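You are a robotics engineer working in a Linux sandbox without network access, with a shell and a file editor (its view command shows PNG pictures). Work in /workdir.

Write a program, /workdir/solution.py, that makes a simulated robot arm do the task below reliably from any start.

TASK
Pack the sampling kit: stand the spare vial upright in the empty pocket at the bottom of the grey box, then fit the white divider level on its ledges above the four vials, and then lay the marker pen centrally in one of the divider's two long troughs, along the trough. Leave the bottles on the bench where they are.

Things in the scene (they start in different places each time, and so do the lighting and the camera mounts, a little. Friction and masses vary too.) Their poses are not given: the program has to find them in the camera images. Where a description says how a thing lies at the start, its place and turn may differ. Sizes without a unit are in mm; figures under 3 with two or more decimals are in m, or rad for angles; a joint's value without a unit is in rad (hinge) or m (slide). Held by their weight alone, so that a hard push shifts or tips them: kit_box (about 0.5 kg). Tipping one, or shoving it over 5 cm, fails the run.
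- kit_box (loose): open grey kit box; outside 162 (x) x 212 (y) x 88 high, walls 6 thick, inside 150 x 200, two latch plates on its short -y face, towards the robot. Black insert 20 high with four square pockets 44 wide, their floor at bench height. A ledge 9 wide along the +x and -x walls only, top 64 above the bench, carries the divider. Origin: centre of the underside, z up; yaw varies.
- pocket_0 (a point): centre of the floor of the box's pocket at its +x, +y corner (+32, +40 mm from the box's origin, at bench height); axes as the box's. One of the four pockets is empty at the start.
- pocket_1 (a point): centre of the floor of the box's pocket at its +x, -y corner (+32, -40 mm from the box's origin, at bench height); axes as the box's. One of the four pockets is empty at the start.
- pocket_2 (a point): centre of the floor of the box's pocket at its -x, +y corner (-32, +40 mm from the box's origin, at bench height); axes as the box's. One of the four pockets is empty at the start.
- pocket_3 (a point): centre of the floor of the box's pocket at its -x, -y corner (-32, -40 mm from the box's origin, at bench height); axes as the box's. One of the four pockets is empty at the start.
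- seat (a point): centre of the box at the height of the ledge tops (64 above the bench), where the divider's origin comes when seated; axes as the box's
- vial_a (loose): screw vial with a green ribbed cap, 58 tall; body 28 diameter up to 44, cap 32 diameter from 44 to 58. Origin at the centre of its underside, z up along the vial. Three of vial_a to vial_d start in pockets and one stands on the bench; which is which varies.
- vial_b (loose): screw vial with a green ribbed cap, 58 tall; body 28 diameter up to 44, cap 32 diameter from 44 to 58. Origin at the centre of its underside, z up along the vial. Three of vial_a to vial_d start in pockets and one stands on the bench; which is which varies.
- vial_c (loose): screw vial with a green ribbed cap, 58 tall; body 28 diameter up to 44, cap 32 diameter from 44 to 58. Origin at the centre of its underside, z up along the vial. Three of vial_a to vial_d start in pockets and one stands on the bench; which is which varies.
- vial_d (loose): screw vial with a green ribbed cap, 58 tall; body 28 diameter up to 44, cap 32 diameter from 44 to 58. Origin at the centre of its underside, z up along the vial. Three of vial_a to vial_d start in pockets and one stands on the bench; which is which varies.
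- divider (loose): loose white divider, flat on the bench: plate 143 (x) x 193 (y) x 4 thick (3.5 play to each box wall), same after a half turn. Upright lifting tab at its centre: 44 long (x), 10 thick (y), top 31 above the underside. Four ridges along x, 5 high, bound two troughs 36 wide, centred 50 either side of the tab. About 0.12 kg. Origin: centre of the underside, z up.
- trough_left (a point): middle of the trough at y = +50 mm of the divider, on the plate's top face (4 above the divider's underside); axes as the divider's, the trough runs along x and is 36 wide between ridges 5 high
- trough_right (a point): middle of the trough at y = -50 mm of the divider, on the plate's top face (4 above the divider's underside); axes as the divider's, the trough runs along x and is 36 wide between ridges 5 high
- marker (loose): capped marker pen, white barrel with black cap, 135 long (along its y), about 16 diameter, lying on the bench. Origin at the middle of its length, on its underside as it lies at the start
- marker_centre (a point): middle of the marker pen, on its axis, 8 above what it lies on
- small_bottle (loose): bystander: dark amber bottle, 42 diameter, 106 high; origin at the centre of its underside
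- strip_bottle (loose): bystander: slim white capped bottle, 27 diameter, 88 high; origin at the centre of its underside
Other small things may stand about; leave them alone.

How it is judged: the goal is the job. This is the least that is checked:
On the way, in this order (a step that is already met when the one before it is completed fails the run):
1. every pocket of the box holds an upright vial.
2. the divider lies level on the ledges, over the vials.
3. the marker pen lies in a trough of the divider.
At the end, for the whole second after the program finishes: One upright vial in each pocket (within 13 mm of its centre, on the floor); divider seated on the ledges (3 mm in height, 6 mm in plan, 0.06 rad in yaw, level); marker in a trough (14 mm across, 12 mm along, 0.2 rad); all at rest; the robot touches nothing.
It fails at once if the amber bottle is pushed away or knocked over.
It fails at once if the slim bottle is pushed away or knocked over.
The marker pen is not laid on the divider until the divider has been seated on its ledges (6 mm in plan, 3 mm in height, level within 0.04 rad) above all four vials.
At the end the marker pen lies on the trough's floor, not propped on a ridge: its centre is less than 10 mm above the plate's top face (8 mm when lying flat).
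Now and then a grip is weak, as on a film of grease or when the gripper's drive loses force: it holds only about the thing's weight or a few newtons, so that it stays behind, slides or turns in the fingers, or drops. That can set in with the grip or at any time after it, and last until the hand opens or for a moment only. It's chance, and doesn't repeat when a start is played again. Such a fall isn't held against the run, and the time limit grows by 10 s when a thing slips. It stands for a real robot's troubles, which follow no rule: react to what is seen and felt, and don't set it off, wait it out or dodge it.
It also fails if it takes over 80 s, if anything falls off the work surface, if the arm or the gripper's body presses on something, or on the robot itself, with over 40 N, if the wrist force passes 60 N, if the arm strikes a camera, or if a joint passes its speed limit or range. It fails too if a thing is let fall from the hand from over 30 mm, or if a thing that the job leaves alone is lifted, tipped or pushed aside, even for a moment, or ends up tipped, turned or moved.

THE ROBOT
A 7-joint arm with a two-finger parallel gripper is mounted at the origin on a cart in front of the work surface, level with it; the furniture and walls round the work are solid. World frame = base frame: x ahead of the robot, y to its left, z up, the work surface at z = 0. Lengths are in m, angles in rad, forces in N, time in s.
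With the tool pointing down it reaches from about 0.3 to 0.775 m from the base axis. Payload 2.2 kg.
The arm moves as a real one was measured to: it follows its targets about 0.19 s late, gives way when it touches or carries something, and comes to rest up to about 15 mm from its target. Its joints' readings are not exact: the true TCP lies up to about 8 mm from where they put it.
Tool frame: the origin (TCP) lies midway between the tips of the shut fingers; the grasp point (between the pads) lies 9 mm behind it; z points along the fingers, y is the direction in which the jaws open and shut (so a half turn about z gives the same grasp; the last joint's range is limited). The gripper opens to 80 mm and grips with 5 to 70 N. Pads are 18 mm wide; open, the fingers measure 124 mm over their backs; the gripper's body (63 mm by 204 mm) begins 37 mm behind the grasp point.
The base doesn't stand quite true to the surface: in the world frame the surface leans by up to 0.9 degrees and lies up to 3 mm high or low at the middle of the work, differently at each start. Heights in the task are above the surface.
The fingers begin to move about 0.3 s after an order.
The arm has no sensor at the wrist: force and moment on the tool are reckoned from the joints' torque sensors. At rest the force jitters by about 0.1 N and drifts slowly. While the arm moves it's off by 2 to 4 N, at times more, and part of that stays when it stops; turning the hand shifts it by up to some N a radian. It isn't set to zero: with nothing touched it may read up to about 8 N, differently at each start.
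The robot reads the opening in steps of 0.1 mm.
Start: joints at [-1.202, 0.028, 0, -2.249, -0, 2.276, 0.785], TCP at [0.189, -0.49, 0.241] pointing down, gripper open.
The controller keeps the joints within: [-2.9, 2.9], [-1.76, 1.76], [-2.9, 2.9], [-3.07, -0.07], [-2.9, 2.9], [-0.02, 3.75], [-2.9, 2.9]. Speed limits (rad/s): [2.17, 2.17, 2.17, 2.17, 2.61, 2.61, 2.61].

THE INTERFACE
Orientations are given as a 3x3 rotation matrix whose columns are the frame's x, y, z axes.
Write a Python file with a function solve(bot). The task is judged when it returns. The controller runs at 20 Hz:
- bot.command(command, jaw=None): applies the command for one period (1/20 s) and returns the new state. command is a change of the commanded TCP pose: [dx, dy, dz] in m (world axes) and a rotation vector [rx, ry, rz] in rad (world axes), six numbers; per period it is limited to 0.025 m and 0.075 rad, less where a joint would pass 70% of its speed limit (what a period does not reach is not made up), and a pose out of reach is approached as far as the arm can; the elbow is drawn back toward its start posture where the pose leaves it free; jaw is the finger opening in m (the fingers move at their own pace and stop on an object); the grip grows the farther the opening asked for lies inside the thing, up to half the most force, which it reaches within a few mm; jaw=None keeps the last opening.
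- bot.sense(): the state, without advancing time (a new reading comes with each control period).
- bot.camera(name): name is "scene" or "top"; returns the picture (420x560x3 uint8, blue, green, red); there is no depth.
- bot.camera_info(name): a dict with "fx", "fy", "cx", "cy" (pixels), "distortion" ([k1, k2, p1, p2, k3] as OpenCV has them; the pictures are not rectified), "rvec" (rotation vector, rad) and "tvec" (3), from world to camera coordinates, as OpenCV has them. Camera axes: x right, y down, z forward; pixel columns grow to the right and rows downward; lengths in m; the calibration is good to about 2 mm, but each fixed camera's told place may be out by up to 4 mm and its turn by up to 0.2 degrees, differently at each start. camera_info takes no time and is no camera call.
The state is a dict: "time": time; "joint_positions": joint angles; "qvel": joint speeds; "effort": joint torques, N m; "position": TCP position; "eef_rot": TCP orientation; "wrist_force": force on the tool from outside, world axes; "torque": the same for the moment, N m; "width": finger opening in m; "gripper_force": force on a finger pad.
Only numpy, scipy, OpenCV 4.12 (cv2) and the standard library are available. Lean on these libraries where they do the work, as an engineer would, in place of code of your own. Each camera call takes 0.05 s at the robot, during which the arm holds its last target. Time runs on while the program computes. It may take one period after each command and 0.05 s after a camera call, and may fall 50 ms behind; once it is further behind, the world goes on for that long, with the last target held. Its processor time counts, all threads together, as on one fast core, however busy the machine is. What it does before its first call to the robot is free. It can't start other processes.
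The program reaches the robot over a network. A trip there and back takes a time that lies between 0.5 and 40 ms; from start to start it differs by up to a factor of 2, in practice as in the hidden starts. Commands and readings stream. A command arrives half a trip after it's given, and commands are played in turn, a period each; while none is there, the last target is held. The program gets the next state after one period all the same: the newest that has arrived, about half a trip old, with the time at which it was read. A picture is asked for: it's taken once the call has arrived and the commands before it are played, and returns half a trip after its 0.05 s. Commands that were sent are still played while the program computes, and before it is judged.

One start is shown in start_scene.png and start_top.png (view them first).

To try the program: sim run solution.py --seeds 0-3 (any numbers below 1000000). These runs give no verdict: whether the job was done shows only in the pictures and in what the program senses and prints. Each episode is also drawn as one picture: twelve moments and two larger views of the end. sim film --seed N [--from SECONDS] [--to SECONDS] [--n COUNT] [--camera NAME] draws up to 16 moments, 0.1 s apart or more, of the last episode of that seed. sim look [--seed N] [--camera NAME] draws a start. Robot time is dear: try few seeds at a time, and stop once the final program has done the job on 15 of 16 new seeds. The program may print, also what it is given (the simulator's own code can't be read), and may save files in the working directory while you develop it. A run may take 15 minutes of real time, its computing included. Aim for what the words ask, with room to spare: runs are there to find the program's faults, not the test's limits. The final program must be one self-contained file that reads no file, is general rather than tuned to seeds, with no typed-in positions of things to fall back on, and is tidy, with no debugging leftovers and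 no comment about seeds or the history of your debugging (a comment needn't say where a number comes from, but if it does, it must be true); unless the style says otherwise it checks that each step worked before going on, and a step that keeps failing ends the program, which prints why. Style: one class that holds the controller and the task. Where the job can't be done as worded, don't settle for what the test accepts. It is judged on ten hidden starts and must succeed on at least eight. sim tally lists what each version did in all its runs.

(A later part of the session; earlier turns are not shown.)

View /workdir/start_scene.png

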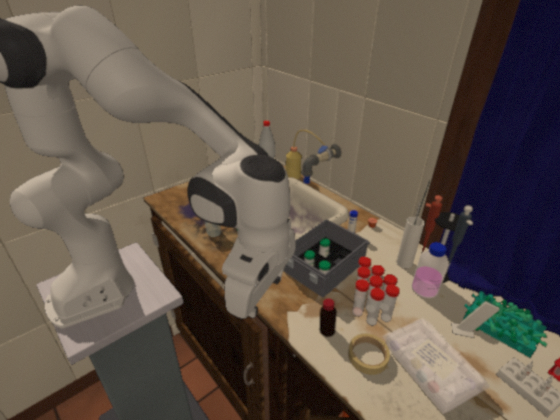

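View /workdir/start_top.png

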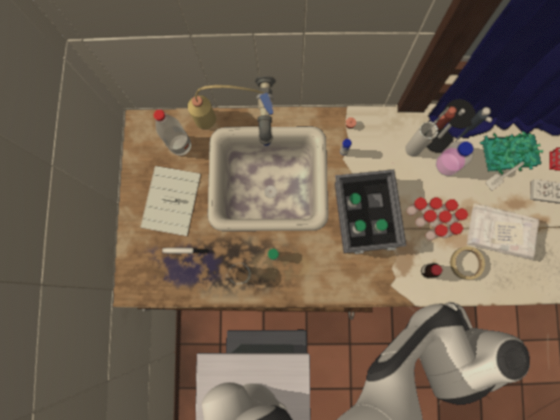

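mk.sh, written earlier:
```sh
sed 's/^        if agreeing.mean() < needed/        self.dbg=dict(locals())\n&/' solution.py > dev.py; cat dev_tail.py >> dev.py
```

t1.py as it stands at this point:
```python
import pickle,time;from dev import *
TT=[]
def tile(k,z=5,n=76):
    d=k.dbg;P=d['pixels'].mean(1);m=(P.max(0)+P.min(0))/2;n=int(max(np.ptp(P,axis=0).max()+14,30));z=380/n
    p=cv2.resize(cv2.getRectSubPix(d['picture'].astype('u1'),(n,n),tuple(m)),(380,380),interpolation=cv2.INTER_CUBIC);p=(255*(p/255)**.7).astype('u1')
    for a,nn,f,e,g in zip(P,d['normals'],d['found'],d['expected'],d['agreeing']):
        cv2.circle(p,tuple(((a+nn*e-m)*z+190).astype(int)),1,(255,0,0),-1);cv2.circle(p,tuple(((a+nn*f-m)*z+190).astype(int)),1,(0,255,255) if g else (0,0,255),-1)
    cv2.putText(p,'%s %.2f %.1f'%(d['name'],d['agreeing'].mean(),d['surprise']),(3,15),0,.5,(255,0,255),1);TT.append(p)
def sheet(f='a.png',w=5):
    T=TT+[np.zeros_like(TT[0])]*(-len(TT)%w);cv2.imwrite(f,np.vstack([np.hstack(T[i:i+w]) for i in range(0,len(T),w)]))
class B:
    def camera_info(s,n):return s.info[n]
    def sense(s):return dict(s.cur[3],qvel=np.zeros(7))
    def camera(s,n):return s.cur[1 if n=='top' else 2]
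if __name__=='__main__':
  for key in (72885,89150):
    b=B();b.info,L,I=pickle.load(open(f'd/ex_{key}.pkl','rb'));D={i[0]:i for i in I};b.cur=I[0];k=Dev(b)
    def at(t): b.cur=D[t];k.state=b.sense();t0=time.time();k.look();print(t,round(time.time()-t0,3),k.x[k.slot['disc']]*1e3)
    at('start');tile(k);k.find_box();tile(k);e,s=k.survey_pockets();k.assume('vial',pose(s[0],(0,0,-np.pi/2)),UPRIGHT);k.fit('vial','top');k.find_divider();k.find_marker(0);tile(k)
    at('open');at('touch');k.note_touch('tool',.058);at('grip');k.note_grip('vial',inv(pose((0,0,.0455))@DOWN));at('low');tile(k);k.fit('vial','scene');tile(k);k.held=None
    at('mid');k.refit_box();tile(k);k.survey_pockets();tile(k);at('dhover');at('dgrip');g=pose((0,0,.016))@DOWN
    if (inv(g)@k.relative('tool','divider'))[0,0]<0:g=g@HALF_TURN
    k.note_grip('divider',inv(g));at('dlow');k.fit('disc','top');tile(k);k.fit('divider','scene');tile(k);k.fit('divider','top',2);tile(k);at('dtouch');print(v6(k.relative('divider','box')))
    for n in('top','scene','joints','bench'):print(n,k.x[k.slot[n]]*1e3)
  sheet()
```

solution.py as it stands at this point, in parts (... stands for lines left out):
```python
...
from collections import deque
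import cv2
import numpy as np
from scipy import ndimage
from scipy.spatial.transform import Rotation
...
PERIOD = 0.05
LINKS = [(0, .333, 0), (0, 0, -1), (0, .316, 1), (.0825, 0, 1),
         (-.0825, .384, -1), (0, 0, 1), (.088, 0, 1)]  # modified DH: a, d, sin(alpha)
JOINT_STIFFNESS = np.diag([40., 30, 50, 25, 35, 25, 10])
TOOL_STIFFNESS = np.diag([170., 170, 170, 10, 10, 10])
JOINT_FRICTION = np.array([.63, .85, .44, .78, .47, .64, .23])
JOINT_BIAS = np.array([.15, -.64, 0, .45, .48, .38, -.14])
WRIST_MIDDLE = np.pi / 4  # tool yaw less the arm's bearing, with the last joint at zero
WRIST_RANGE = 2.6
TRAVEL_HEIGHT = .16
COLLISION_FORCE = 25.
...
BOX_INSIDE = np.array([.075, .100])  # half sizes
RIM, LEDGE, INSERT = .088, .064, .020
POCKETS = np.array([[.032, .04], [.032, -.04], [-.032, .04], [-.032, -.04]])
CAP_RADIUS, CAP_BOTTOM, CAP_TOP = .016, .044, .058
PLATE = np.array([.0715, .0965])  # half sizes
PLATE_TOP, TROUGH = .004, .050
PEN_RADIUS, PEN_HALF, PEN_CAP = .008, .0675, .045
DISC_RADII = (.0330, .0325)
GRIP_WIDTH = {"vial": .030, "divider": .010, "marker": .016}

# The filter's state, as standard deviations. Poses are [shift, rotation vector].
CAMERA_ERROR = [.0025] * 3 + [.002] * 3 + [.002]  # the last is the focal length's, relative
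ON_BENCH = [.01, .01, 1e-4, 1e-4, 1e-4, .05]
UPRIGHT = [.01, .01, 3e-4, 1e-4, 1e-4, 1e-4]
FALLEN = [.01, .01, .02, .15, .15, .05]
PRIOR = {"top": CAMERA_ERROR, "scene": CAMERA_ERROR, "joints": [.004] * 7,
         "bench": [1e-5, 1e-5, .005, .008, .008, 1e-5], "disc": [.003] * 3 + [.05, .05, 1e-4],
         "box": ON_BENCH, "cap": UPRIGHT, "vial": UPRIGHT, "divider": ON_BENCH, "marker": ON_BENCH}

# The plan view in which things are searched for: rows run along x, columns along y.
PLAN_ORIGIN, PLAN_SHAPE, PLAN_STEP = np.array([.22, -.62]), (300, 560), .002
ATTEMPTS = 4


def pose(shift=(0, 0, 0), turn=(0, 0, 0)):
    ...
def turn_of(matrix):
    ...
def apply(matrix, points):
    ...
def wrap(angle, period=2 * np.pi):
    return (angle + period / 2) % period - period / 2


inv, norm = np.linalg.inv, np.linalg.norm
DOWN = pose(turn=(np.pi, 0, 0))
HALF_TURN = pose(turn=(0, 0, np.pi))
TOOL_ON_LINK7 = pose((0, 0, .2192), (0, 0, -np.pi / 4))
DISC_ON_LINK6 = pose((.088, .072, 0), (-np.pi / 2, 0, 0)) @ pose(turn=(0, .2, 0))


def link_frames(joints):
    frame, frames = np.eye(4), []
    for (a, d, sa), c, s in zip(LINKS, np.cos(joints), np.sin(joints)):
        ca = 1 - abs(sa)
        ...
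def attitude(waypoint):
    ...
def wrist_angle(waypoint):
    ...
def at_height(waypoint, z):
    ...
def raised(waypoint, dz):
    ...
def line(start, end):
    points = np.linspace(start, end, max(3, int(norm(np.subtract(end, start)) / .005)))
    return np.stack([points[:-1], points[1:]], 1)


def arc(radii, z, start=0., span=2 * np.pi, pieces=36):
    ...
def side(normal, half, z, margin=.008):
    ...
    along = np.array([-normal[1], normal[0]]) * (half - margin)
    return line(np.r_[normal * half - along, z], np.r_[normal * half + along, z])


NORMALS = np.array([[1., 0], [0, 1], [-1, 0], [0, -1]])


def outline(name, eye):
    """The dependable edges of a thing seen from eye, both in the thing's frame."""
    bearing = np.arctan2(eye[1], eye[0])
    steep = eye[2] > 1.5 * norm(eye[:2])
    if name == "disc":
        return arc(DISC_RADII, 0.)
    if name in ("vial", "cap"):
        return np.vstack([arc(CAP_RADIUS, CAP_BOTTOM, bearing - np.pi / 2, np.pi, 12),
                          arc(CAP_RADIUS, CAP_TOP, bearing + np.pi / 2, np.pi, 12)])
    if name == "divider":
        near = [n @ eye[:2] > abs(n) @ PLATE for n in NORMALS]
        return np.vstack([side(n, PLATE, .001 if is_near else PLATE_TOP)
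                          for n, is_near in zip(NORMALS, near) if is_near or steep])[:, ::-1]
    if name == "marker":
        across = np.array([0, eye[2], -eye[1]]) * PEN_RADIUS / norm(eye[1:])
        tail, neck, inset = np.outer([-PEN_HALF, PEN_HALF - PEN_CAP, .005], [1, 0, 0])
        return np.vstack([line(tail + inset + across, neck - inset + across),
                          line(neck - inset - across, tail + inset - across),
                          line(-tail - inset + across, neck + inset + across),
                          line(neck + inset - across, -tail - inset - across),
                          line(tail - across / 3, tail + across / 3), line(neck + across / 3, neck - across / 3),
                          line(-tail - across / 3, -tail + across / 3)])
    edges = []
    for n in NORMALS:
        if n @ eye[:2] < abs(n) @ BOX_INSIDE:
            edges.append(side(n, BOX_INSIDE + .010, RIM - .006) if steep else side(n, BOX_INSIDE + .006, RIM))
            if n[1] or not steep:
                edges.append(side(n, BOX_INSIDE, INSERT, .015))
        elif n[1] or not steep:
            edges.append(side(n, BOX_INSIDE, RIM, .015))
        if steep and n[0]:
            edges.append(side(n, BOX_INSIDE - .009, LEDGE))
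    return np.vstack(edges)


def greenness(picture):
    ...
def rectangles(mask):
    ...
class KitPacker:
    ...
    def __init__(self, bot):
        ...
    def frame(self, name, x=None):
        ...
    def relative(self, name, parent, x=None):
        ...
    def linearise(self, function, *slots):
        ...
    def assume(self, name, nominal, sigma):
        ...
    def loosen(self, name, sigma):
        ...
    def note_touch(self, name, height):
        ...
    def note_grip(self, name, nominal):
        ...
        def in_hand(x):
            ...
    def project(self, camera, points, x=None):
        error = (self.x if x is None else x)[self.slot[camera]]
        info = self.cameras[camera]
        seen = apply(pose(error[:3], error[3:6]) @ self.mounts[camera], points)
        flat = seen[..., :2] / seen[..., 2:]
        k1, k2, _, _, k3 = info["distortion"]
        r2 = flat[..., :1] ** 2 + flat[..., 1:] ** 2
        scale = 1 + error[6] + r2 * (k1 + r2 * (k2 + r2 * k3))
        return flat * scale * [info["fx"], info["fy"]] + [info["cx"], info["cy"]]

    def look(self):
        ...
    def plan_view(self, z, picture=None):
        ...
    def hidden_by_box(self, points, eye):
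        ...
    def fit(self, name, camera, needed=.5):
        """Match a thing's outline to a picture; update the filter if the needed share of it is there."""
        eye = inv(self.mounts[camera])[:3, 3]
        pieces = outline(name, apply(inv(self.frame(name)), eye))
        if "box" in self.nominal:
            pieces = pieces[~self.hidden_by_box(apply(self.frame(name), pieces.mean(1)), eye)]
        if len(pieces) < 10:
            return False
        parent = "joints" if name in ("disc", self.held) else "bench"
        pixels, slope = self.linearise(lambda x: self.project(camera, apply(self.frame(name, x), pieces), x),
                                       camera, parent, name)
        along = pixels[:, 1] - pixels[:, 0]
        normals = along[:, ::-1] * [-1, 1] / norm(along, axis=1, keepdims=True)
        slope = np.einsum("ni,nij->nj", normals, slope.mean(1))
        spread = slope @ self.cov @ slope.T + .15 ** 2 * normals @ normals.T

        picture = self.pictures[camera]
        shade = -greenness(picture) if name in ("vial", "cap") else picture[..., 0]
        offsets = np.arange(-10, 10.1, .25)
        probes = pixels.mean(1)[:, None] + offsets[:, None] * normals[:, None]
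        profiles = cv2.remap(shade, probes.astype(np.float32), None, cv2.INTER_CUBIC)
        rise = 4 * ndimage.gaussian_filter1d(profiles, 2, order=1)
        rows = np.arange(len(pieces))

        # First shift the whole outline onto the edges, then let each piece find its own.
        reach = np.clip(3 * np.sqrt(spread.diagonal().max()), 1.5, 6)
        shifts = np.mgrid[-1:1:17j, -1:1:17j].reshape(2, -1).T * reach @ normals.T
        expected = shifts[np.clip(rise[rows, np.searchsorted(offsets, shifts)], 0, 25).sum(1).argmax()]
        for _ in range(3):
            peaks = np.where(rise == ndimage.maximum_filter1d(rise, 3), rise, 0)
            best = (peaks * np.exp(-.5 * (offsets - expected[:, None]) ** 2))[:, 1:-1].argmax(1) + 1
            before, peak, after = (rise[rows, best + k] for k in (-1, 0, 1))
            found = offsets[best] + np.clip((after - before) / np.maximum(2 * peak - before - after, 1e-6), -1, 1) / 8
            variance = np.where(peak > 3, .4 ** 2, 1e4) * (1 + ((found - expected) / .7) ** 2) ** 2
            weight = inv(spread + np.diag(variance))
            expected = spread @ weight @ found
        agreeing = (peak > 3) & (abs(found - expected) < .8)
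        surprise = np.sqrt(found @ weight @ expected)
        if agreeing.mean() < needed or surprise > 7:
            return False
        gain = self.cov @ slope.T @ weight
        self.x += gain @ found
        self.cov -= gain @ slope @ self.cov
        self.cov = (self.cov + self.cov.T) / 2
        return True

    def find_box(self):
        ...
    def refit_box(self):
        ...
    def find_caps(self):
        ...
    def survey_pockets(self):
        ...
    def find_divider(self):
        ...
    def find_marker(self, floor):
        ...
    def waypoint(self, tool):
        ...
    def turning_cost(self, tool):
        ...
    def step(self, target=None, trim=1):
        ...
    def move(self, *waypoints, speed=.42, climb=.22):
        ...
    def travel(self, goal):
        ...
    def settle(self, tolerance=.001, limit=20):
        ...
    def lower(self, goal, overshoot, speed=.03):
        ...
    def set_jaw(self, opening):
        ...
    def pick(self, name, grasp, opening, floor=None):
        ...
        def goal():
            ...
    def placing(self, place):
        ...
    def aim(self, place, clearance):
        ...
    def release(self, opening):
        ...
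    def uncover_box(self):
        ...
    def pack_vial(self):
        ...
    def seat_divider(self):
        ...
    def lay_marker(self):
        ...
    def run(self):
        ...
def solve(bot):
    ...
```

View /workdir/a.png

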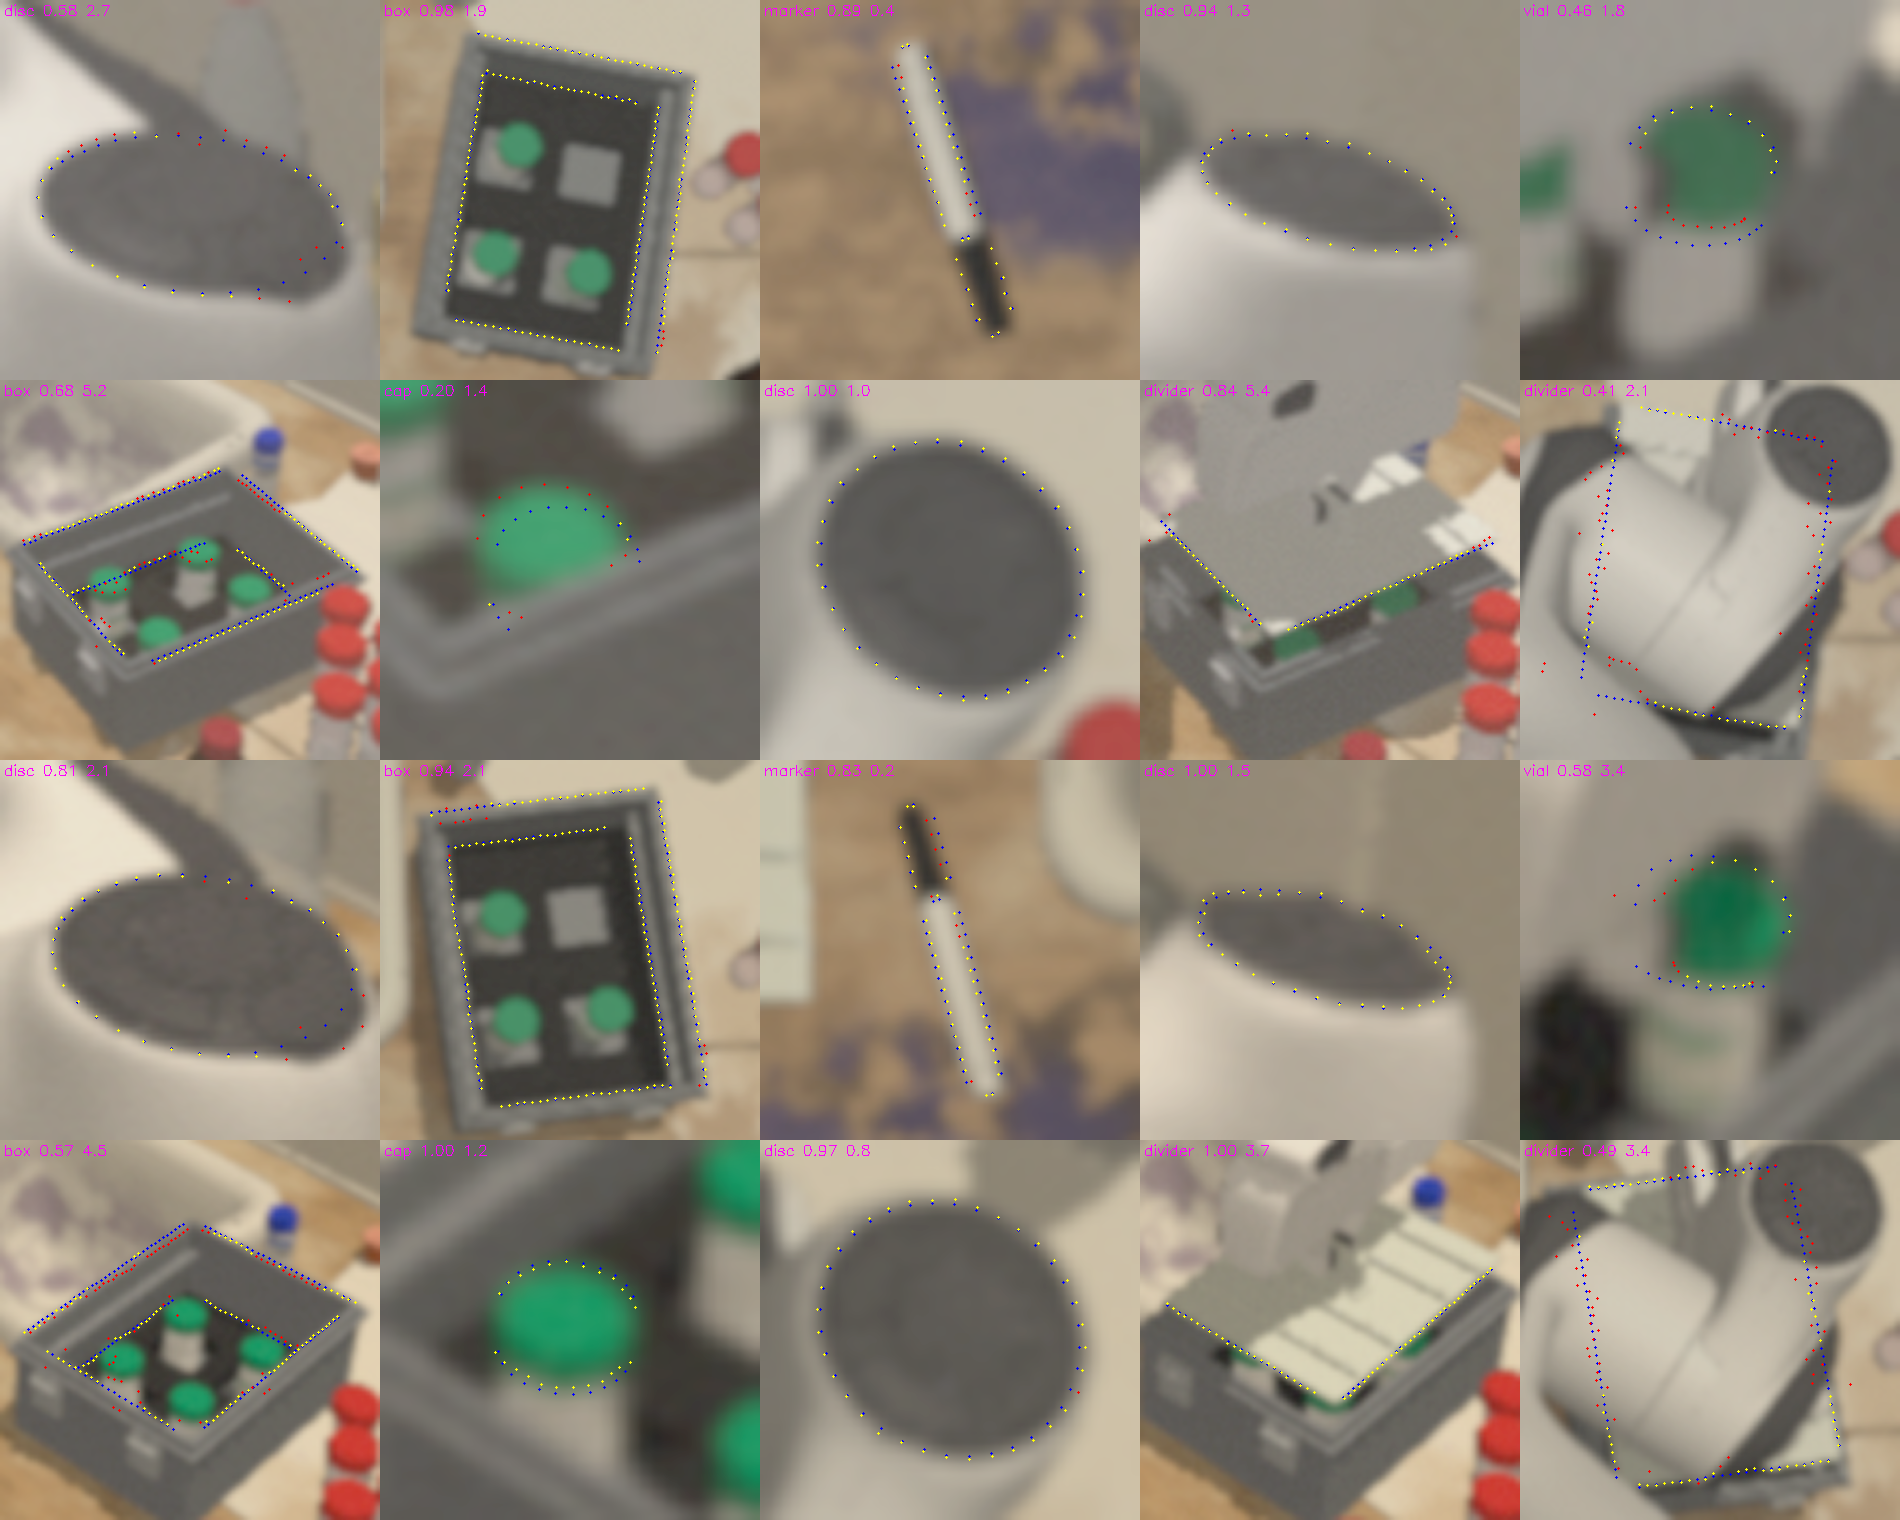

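```bash
cd /workdir; python3 - <<'E'
s=open('solution.py').read()
s=s.replace("return arc(DISC_RADII, 0.)","return arc(DISC_RADII, 0., .9, 2 * np.pi - 1.8)  # less the bump on its outer side")
open('solution.py','w').write(s)
E
sh mk.sh
cat > mkcal.py <<'E'
s=open('dev.py').read()
s=s.replace('"box": ON_BENCH,','"shape":[.002]*12+[.0004]*2+[.01]*2,"box": ON_BENCH,')
s=s.replace('def outline(name, eye):','def outline(name, eye, S=np.zeros(16)):')
s=s.replace('arc(DISC_RADII,','arc(DISC_RADII+S[:2],').replace('arc(CAP_RADIUS, CAP_BOTTOM,','arc(CAP_RADIUS+S[2], CAP_BOTTOM+2*S[3],').replace('arc(CAP_RADIUS, CAP_TOP,','arc(CAP_RADIUS+S[2], CAP_TOP,')
s=s.replace('.001 if is_near','.001+S[4] if is_near').replace('BOX_INSIDE + .010, RIM','BOX_INSIDE + .010+S[5], RIM').replace('BOX_INSIDE + .006, RIM','BOX_INSIDE + .006+S[6], RIM').replace('BOX_INSIDE, INSERT','BOX_INSIDE+S[7], INSERT').replace('BOX_INSIDE, RIM','BOX_INSIDE+S[8], RIM').replace('BOX_INSIDE - .009,','BOX_INSIDE - .009+S[9],')
s=s.replace('max(3, int(norm(np.subtract(end, start)) / .005))','max(3, 8*int(norm(np.subtract(end, start)) / .05))')
s=s.replace('''            pieces = pieces[~self.hidden_by_box(apply(self.frame(name), pieces.mean(1)), eye)]''','''            vis=~self.hidden_by_box(apply(self.frame(name), pieces.mean(1)), eye)
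        else: vis=slice(None)
        pieces=pieces[vis];e0=apply(inv(self.frame(name)), eye)''')
s=s.replace('apply(self.frame(name, x), pieces), x),','apply(self.frame(name, x), outline(name,e0,x[self.slot["shape"]])[vis]), x),"shape",')
s=s.replace('scale = 1 + error[6]','scale = 1 + r2*(self.x if x is None else x)[self.slot["shape"]][14+(camera=="top")]+ error[6]')
open('cal.py','w').write(s)
E
python3 mkcal.py
sed -e 's/from dev import/from cal import/' -e "s/at('mid');//" -e "s/k.held=None/k.held=None;at('dhover')/" -e "s/'joints','bench')/'joints','bench','shape')/" t1.py > t2.py; python3 t2.py
```

View /workdir/a.png

```text
start 0.032 [ -0.6  -0.3  -0.7  44.8 -11.   -0. ]
0.1 fit box top True 0.98 1.2 
0.1 caps [array([-28.3,  42. ]), array([-32.7, -40.3]), array([ 35.8, -41.3]), array([-265.7, -146.7])]
0.1 fit vial top True 1.00 1.0 
0.1 fit divider top True 1.00 1.8 
0.1 fit marker top True 0.92 0.2 
open 0.029 [ -0.4  -1.3  -0.9  36.  -13.9  -0. ]
touch 0.027 [ -0.3  -1.2  -1.2  37.1 -18.3  -0. ]
8.4 touch tool err 2.2
grip 0.024 [ -0.6  -1.3   0.   31.8 -18.5  -0. ]
22.1 grip vial [-1.4  0.   0.8  0.  22.4  0. ] 29.4
low 0.029 [ -0.5  -0.4  -0.1  30.1 -21.9  -0. ]
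28.7 fit vial scene True 0.75 0.9 [-2.1 -0.1  0.9  0.4 19.3 -0. ]
dhover 0.027 [ -0.7   0.3   0.4  31.5 -24.5  -0. ]
38.6 fit box top True 0.96 0.3 
38.6 fit box scene True 0.81 2.1 
38.6 caps [array([-28.4,  43.1]), array([29.7, 48.4]), array([-34.1, -40.9]), array([ 35.9, -41.5])]
dhover 0.025 [ -1.1   0.1   0.9  32.1 -25.8  -0. ]
dgrip 0.024 [ -1.1  -0.    0.9  32.8 -25.4  -0. ]
41.1 grip divider [-3.3 -0.   4.8  0.  26.8  0. ] 9.9
dlow 0.022 [ -0.9   0.1   0.7  31.  -27.8  -0. ]
49.2 fit divider scene True 0.87 3.1 [-1.7  0.2  5.7  2.6 16.5  5.1]
49.2 fit divider top False 0.37 1.1 [-1.7  0.2  5.7  2.6 16.5  5.1]
dtouch 0.024 [ -0.8  -0.9   0.5  30.8 -25.   -0. ]
[ -2.1   3.4  65.9 -21.1   8.4   3.8]
top [-3.1 -0.5  1.   1.9  1.9 -0.8  0.8]
scene [ 0.8 -0.3 -3.6  2.2 -1.4  4.1  1.4]
joints [-3.3  4.6 -0.9 -2.  -0.3  2.9 -5.5]
bench [-0.   0.   2.5 10.6 -1.6  0. ]
shape [ 0.5  0.6  0.   2.5 -1.8  0.5 -2.4  0.1 -2.  -0.8  0.   0.   0.   0.   5.3 -5.1]
start 0.031 [-0.8 -0.9 -2.  40.1 -3.1  0. ]
0.1 fit box top True 0.93 1.4 
0.1 caps [array([-29.1,  40.7]), array([ 35.1, -35.6]), array([-31.3, -35.5]), array([-240.5, -110.7])]
0.1 fit vial top True 1.00 1.5 
0.1 fit divider top True 1.00 0.8 
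0.1 fit marker top True 0.83 0.2 
open 0.026 [  0.4  -0.7  -1.2  33.7 -11.4   0. ]
touch 0.026 [ 0.5 -0.3 -1.  28.  -9.3  0. ]
8.6 touch tool err 1.7
grip 0.024 [  0.1  -0.5  -0.   27.9 -12.    0. ]
22.3 grip vial [3.2 0.  0.8 0.  8.6 0. ] 28.8
low 0.025 [  0.1  -0.8  -0.1  26.8 -14.2  -0. ]
28.9 fit vial scene True 0.71 1.8 [ 4.9  0.1  0.9 -0.5 16.5  0. ]
dhover 0.026 [ -0.9  -1.3  -0.7  28.  -12.2  -0. ]
38.7 fit box top True 0.92 0.3 
38.7 fit box scene True 0.71 4.1 
38.7 caps [array([38.4, 44.4]), array([-30.5,  39.5]), array([ 34. , -36.6]), array([-32.2, -35.8])]
dhover 0.023 [ -0.3  -1.1  -1.3  29.9 -14.7   0. ]
dgrip 0.024 [ -0.1  -1.3  -1.3  31.2 -16.3  -0. ]
41.3 grip divider [ 2.5  0.   2.   0.  24.7  0. ] 9.8
dlow 0.026 [ -0.1  -1.5  -1.2  30.9 -16.5  -0. ]
49.3 fit divider scene True 1.00 2.2 [ 3.1 -0.   1.5  2.8 16.4  4.9]
49.3 fit divider top False 0.51 2.5 [ 3.1 -0.   1.5  2.8 16.4  4.9]
dtouch 0.03 [  0.1  -2.3  -0.9  31.4 -15.5  -0. ]
[ 2.4 -0.8 66.9 -1.4 13.8 18.7]
top [-2.9  2.8 -0.4 -0.3 -0.9  0.5 -0.2]
scene [ 1.2  0.4 -1.   2.4 -1.1  2.5  0.5]
joints [-0.1  4.3  1.5 -2.8 -0.6  4.5 -5.3]
bench [-0.  -0.   6.4  4.3 13.2 -0. ]
shape [  0.9   0.4  -0.1   1.6  -1.7   0.6  -3.4  -0.   -1.4  -1.1   0.    0.    0.    0.    3.1 -10.6]
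```

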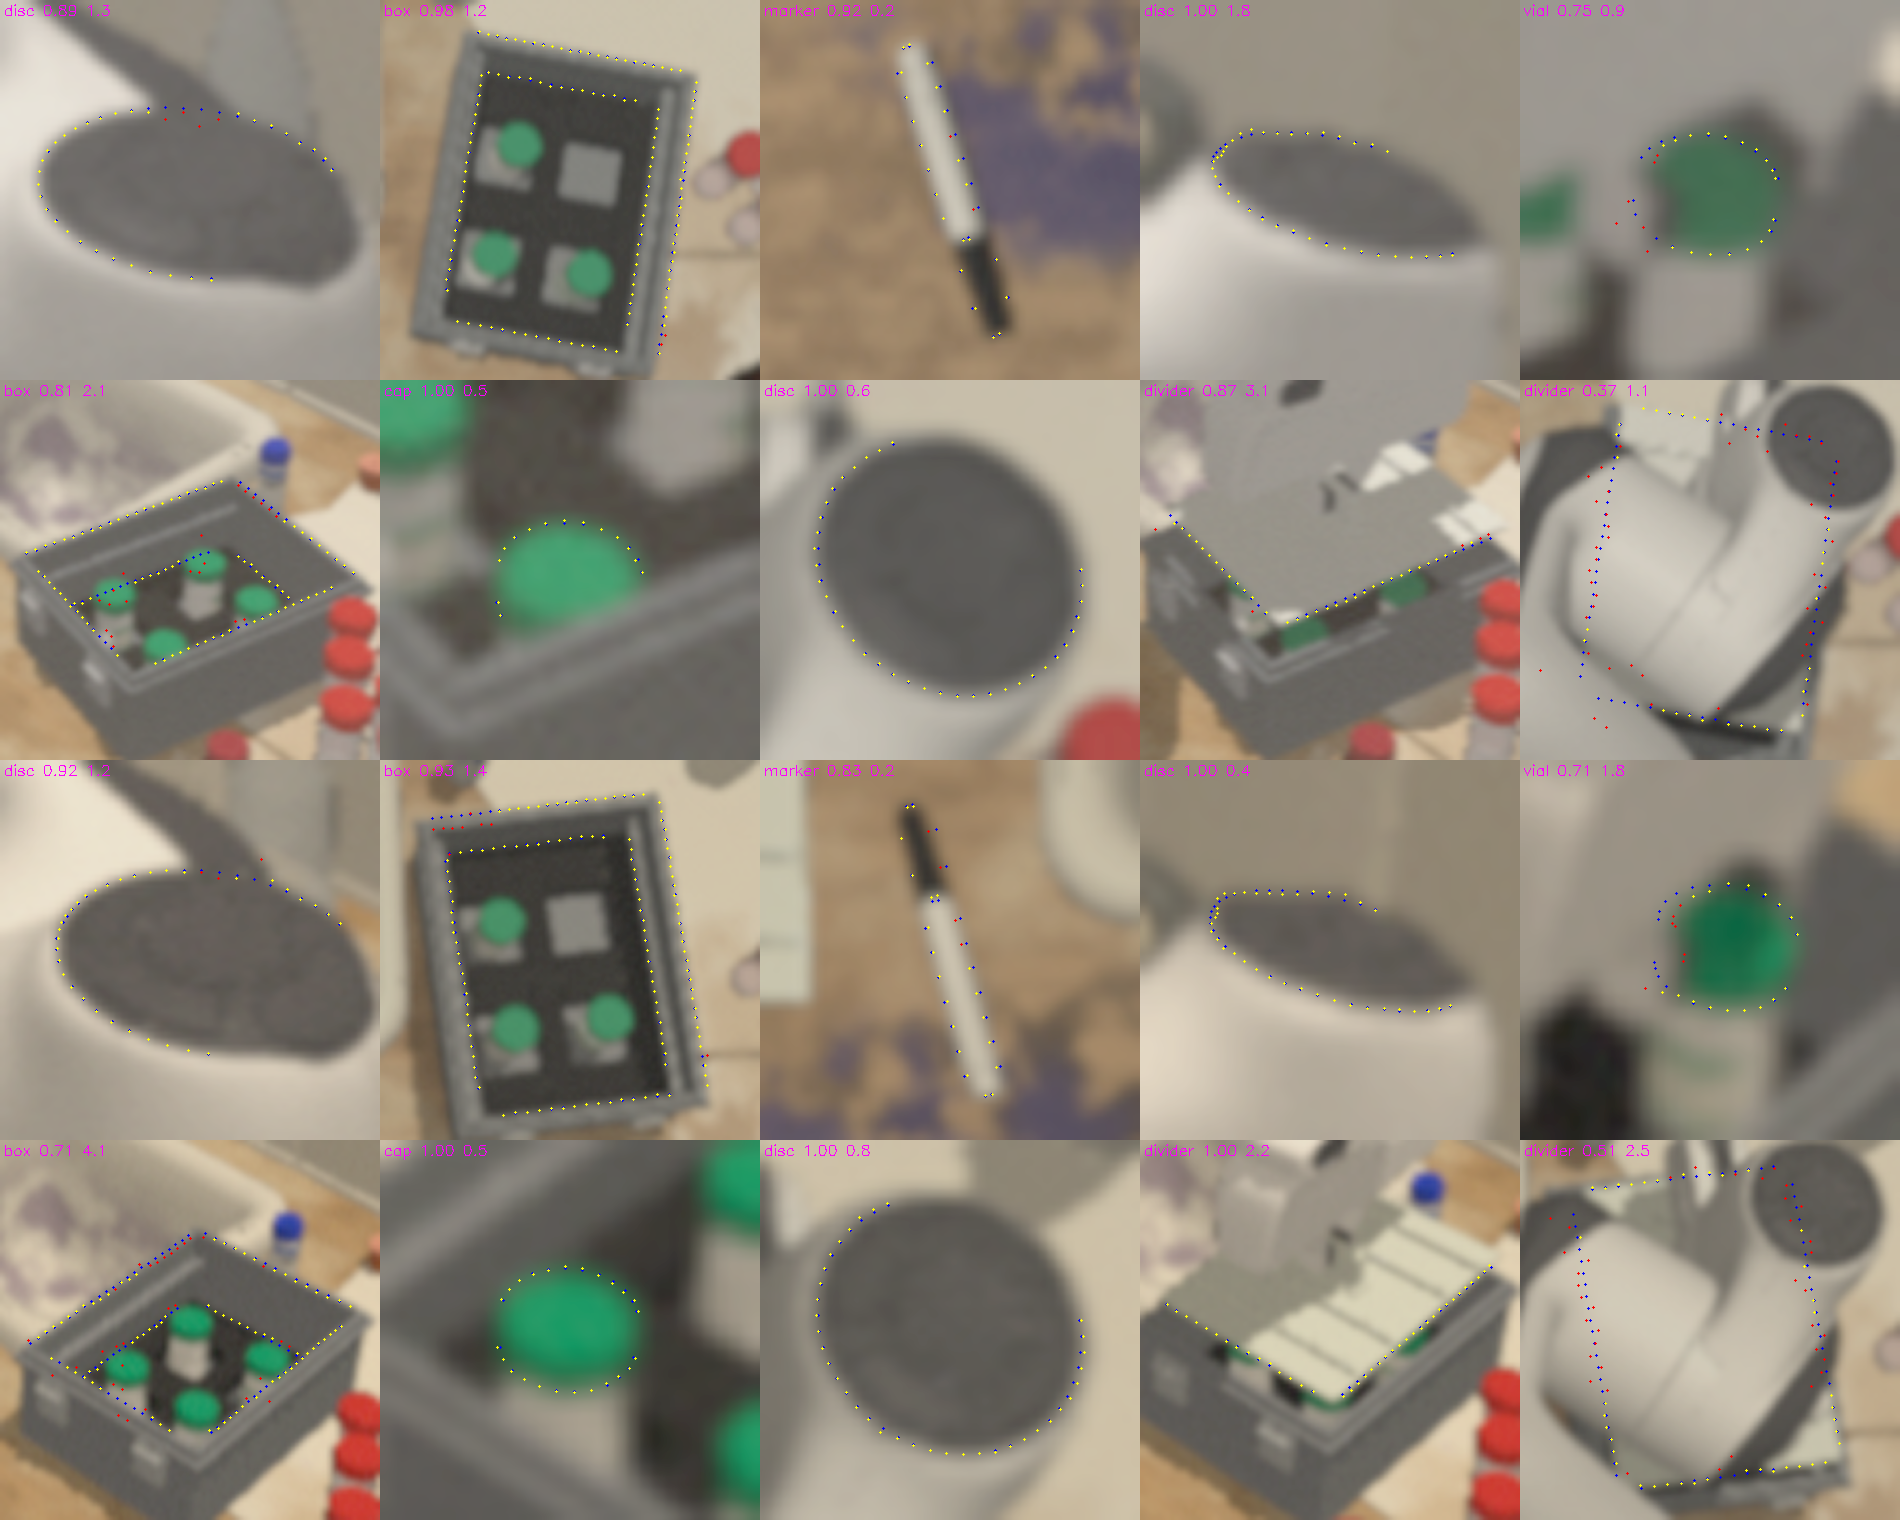

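```bash
cd /workdir; python3 - <<'E'
s=open('solution.py').read()
def R(a,b):
    global s
    assert a in s,a
    s=s.replace(a,b)
R("DISC_RADII = (.0330, .0325)","DISC_RADII = (.0337, .0330)")
R("pose((.088, .072, 0), (-np.pi / 2, 0, 0)) @ pose(turn=(0, .2, 0))","pose((.0877, .072, 0), (-np.pi / 2, 0, 0)) @ pose(turn=(.03, .18, 0))")
R('"disc": [.003] * 3 + [.05, .05, 1e-4]','"disc": [.001] * 3 + [.015, .015, 1e-4]')
R("arc(CAP_RADIUS, CAP_BOTTOM, b","arc(CAP_RADIUS, CAP_BOTTOM + .004, b")
R(".001 if is_near","0. if is_near")
R("""            edges.append(side(n, BOX_INSIDE + .010, RIM - .006) if steep else side(n, BOX_INSIDE + .006, RIM))
""","""            if steep:
                edges.append(side(n, BOX_INSIDE + .0105, RIM - .006))  # the lip round the rim
""")
R("side(n, BOX_INSIDE, RIM, .015)","side(n, BOX_INSIDE - .0012, RIM, .015)")
R("BOX_INSIDE - .009, LEDGE","BOX_INSIDE - .010, LEDGE")
R("+ .15 ** 2 * normals @ normals.T","+ .2 ** 2 * np.exp(3 * (normals @ normals.T - 1))")
open('solution.py','w').write(s)
E
sh mk.sh; time sim run dev.py --seeds 2-4
```

```text
seed 2: ran (44.12 s, 0.14 s of it while the program computed)
  peaks (forces smoothed over 0.04 s; joint_speed as a share of its limit): {'wrist_N': 17.87, 'joint_speed': 0.55}
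  printed:
    0.1 fit box top True 0.72 1.3 
    0.1 caps [array([-27.1,  43.4]), array([-31.1, -37.3]), array([ 33.6, -36.8]), array([-244. , -114.3])]
    0.1 fit vial top True 1.00 1.9 
    6.3 grip vial [-0.1 -0.  -1.1 -0.   0.9 -0. ] 29.4
    9.2 fit vial scene True 0.83 2.2 [-0.3  0.1  0.8 -0.7  0.8  0. ]
    12.3 LOWERED vial True [32.2 42.   0.7  2.8 -1.   1.7]
    17.2 fit box top True 0.72 1.3 
    17.2 fit box scene True 0.79 2.1 
    17.2 caps [array([-27.9,  42.6]), array([29.6, 44. ]), array([-31.7, -39.1]), array([ 32.5, -38.1])]
    17.2 fit divider top True 1.00 1.2 
    23.8 touch tool err 7.7
    25.5 grip divider [ 1.5 -0.  -2.   0.  -4.9 -0. ] 9.8
    29.9 fit divider scene True 0.93 2.4 [  0.2   0.   -2.3  -3.6 -12.    4.5]
    33.0 LOWERED divider True [   -0.3     0.     67.8    -3.3     3.3 -3140.9]
    33.0 touch divider err 3.8
    35.6 fit marker top True 0.91 2.2 
    38.0 fit divider top True 1.00 0.8 
    42.8 ERR the hand ran into something
    42.8 FINAL divider [-1.1  2.2 64.   0.  -0.   2.1]
    42.8 FINAL marker [ -547.8  -262.9     8.     -0.      0.  -2656.7]
    key 57603
seed 3: ran (42.48 s, 0.15 s of it while the program computed)
  peaks (forces smoothed over 0.04 s; joint_speed as a share of its limit): {'wrist_N': 13.73, 'joint_speed': 0.58}
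  printed:
    0.1 fit box top True 0.79 0.5 
    0.1 fit cap scene False 0.00 0.4 
    0.1 caps [array([-31.8,  43.2]), array([-208.3,   14.8]), array([-34.2, -35. ]), array([ 34.2, -38.6])]
    0.1 fit vial top True 1.00 2.5 
    6.2 grip vial [-0.2  0.   0.4  0.   2.2 -0. ] 29.5
    8.9 fit vial scene True 0.67 1.0 [ 0.4  0.1 -0.1 -0.3  6.1  0. ]
    11.4 LOWERED vial True [32.5 41.5  0.9  3.2 -0.7  1.6]
    16.1 fit box top True 0.78 1.0 
    16.1 fit box scene True 0.83 2.9 
    16.1 caps [array([31.3, 43. ]), array([-32.3,  41.5]), array([-35.6, -36.1]), array([ 32.7, -38.1])]
    16.1 fit divider top True 1.00 1.1 
    22.5 touch tool err 6.8
    24.3 grip divider [ 1.3 -0.  -2.   0.  -4.7 -0. ] 9.8
    28.7 fit divider scene True 0.97 2.6 [ 0.2 -0.1 -1.8 -2.1  2.9  5.2]
    31.2 LOWERED divider True [    0.5     0.2    67.2     2.9     0.6 -3138.3]
    31.2 touch divider err 3.2
    33.8 fit marker top True 0.85 2.3 
    36.1 fit divider top True 1.00 0.8 
    41.2 ERR the hand ran into something
    41.2 FINAL divider [ 1.8  1.7 64.  -0.   0.  -2.6]
    41.2 FINAL marker [-654.1   45.6    8.     0.     0.  -426.9]
    key 31716
seed 4: ran (43.06 s, 0.15 s of it while the program computed)
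  peaks (forces smoothed over 0.04 s; joint_speed as a share of its limit): {'wrist_N': 18.82, 'joint_speed': 0.58}
  printed:
    0.1 fit box top True 0.94 1.5 
    0.1 caps [array([-27.7,  43.4]), array([-29.6, -36. ]), array([ 33.2, -35.6]), array([-220.6, -148.3])]
    0.1 fit vial top True 1.00 1.7 
    6.3 grip vial [-0.4  0.   1.2  0.   3.1 -0. ] 29.5
    9.2 fit vial scene True 0.58 1.3 [-0.9  0.   2.6 -0.3 -6.   0. ]
    12.3 LOWERED vial True [31.3 39.  -0.3  4.5 -0.9 -0.4]
    16.4 fit box top True 0.93 1.1 
    16.4 fit box scene True 0.81 2.4 
    16.4 caps [array([-29.2,  43.9]), array([27.3, 42.8]), array([-29.8, -36.3]), array([ 33.1, -36.8])]
    16.4 fit divider top True 1.00 0.2 
    23.1 touch tool err 7.7
    24.9 grip divider [-0.8  0.  -2.  -0.   4.2 -0. ] 9.8
    29.4 fit divider scene True 0.97 2.4 [ 0.6 -0.  -2.2  3.   7.5  4.5]
    31.9 LOWERED divider True [-0.7  1.  68.6  1.2 -1.   6.4]
    31.9 touch divider err 4.6
    34.5 fit marker top True 0.87 2.0 
    36.9 fit divider top True 1.00 1.0 
    41.8 ERR the hand ran into something
    41.8 FINAL divider [-0.2  2.8 64.  -0.   0.   8.8]
    41.8 FINAL marker [-498.6 -238.9    8.     0.     0.  2601.4]
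    key 2945
seed 2 drawn, picture: /workdir/pics/film_9_2.png
seed 3 drawn, picture: /workdir/pics/film_9_3.png
seed 4 drawn, picture: /workdir/pics/film_9_4.png
3 run

real	1m45.035s
user	0m0.032s
sys	0m0.018s
```

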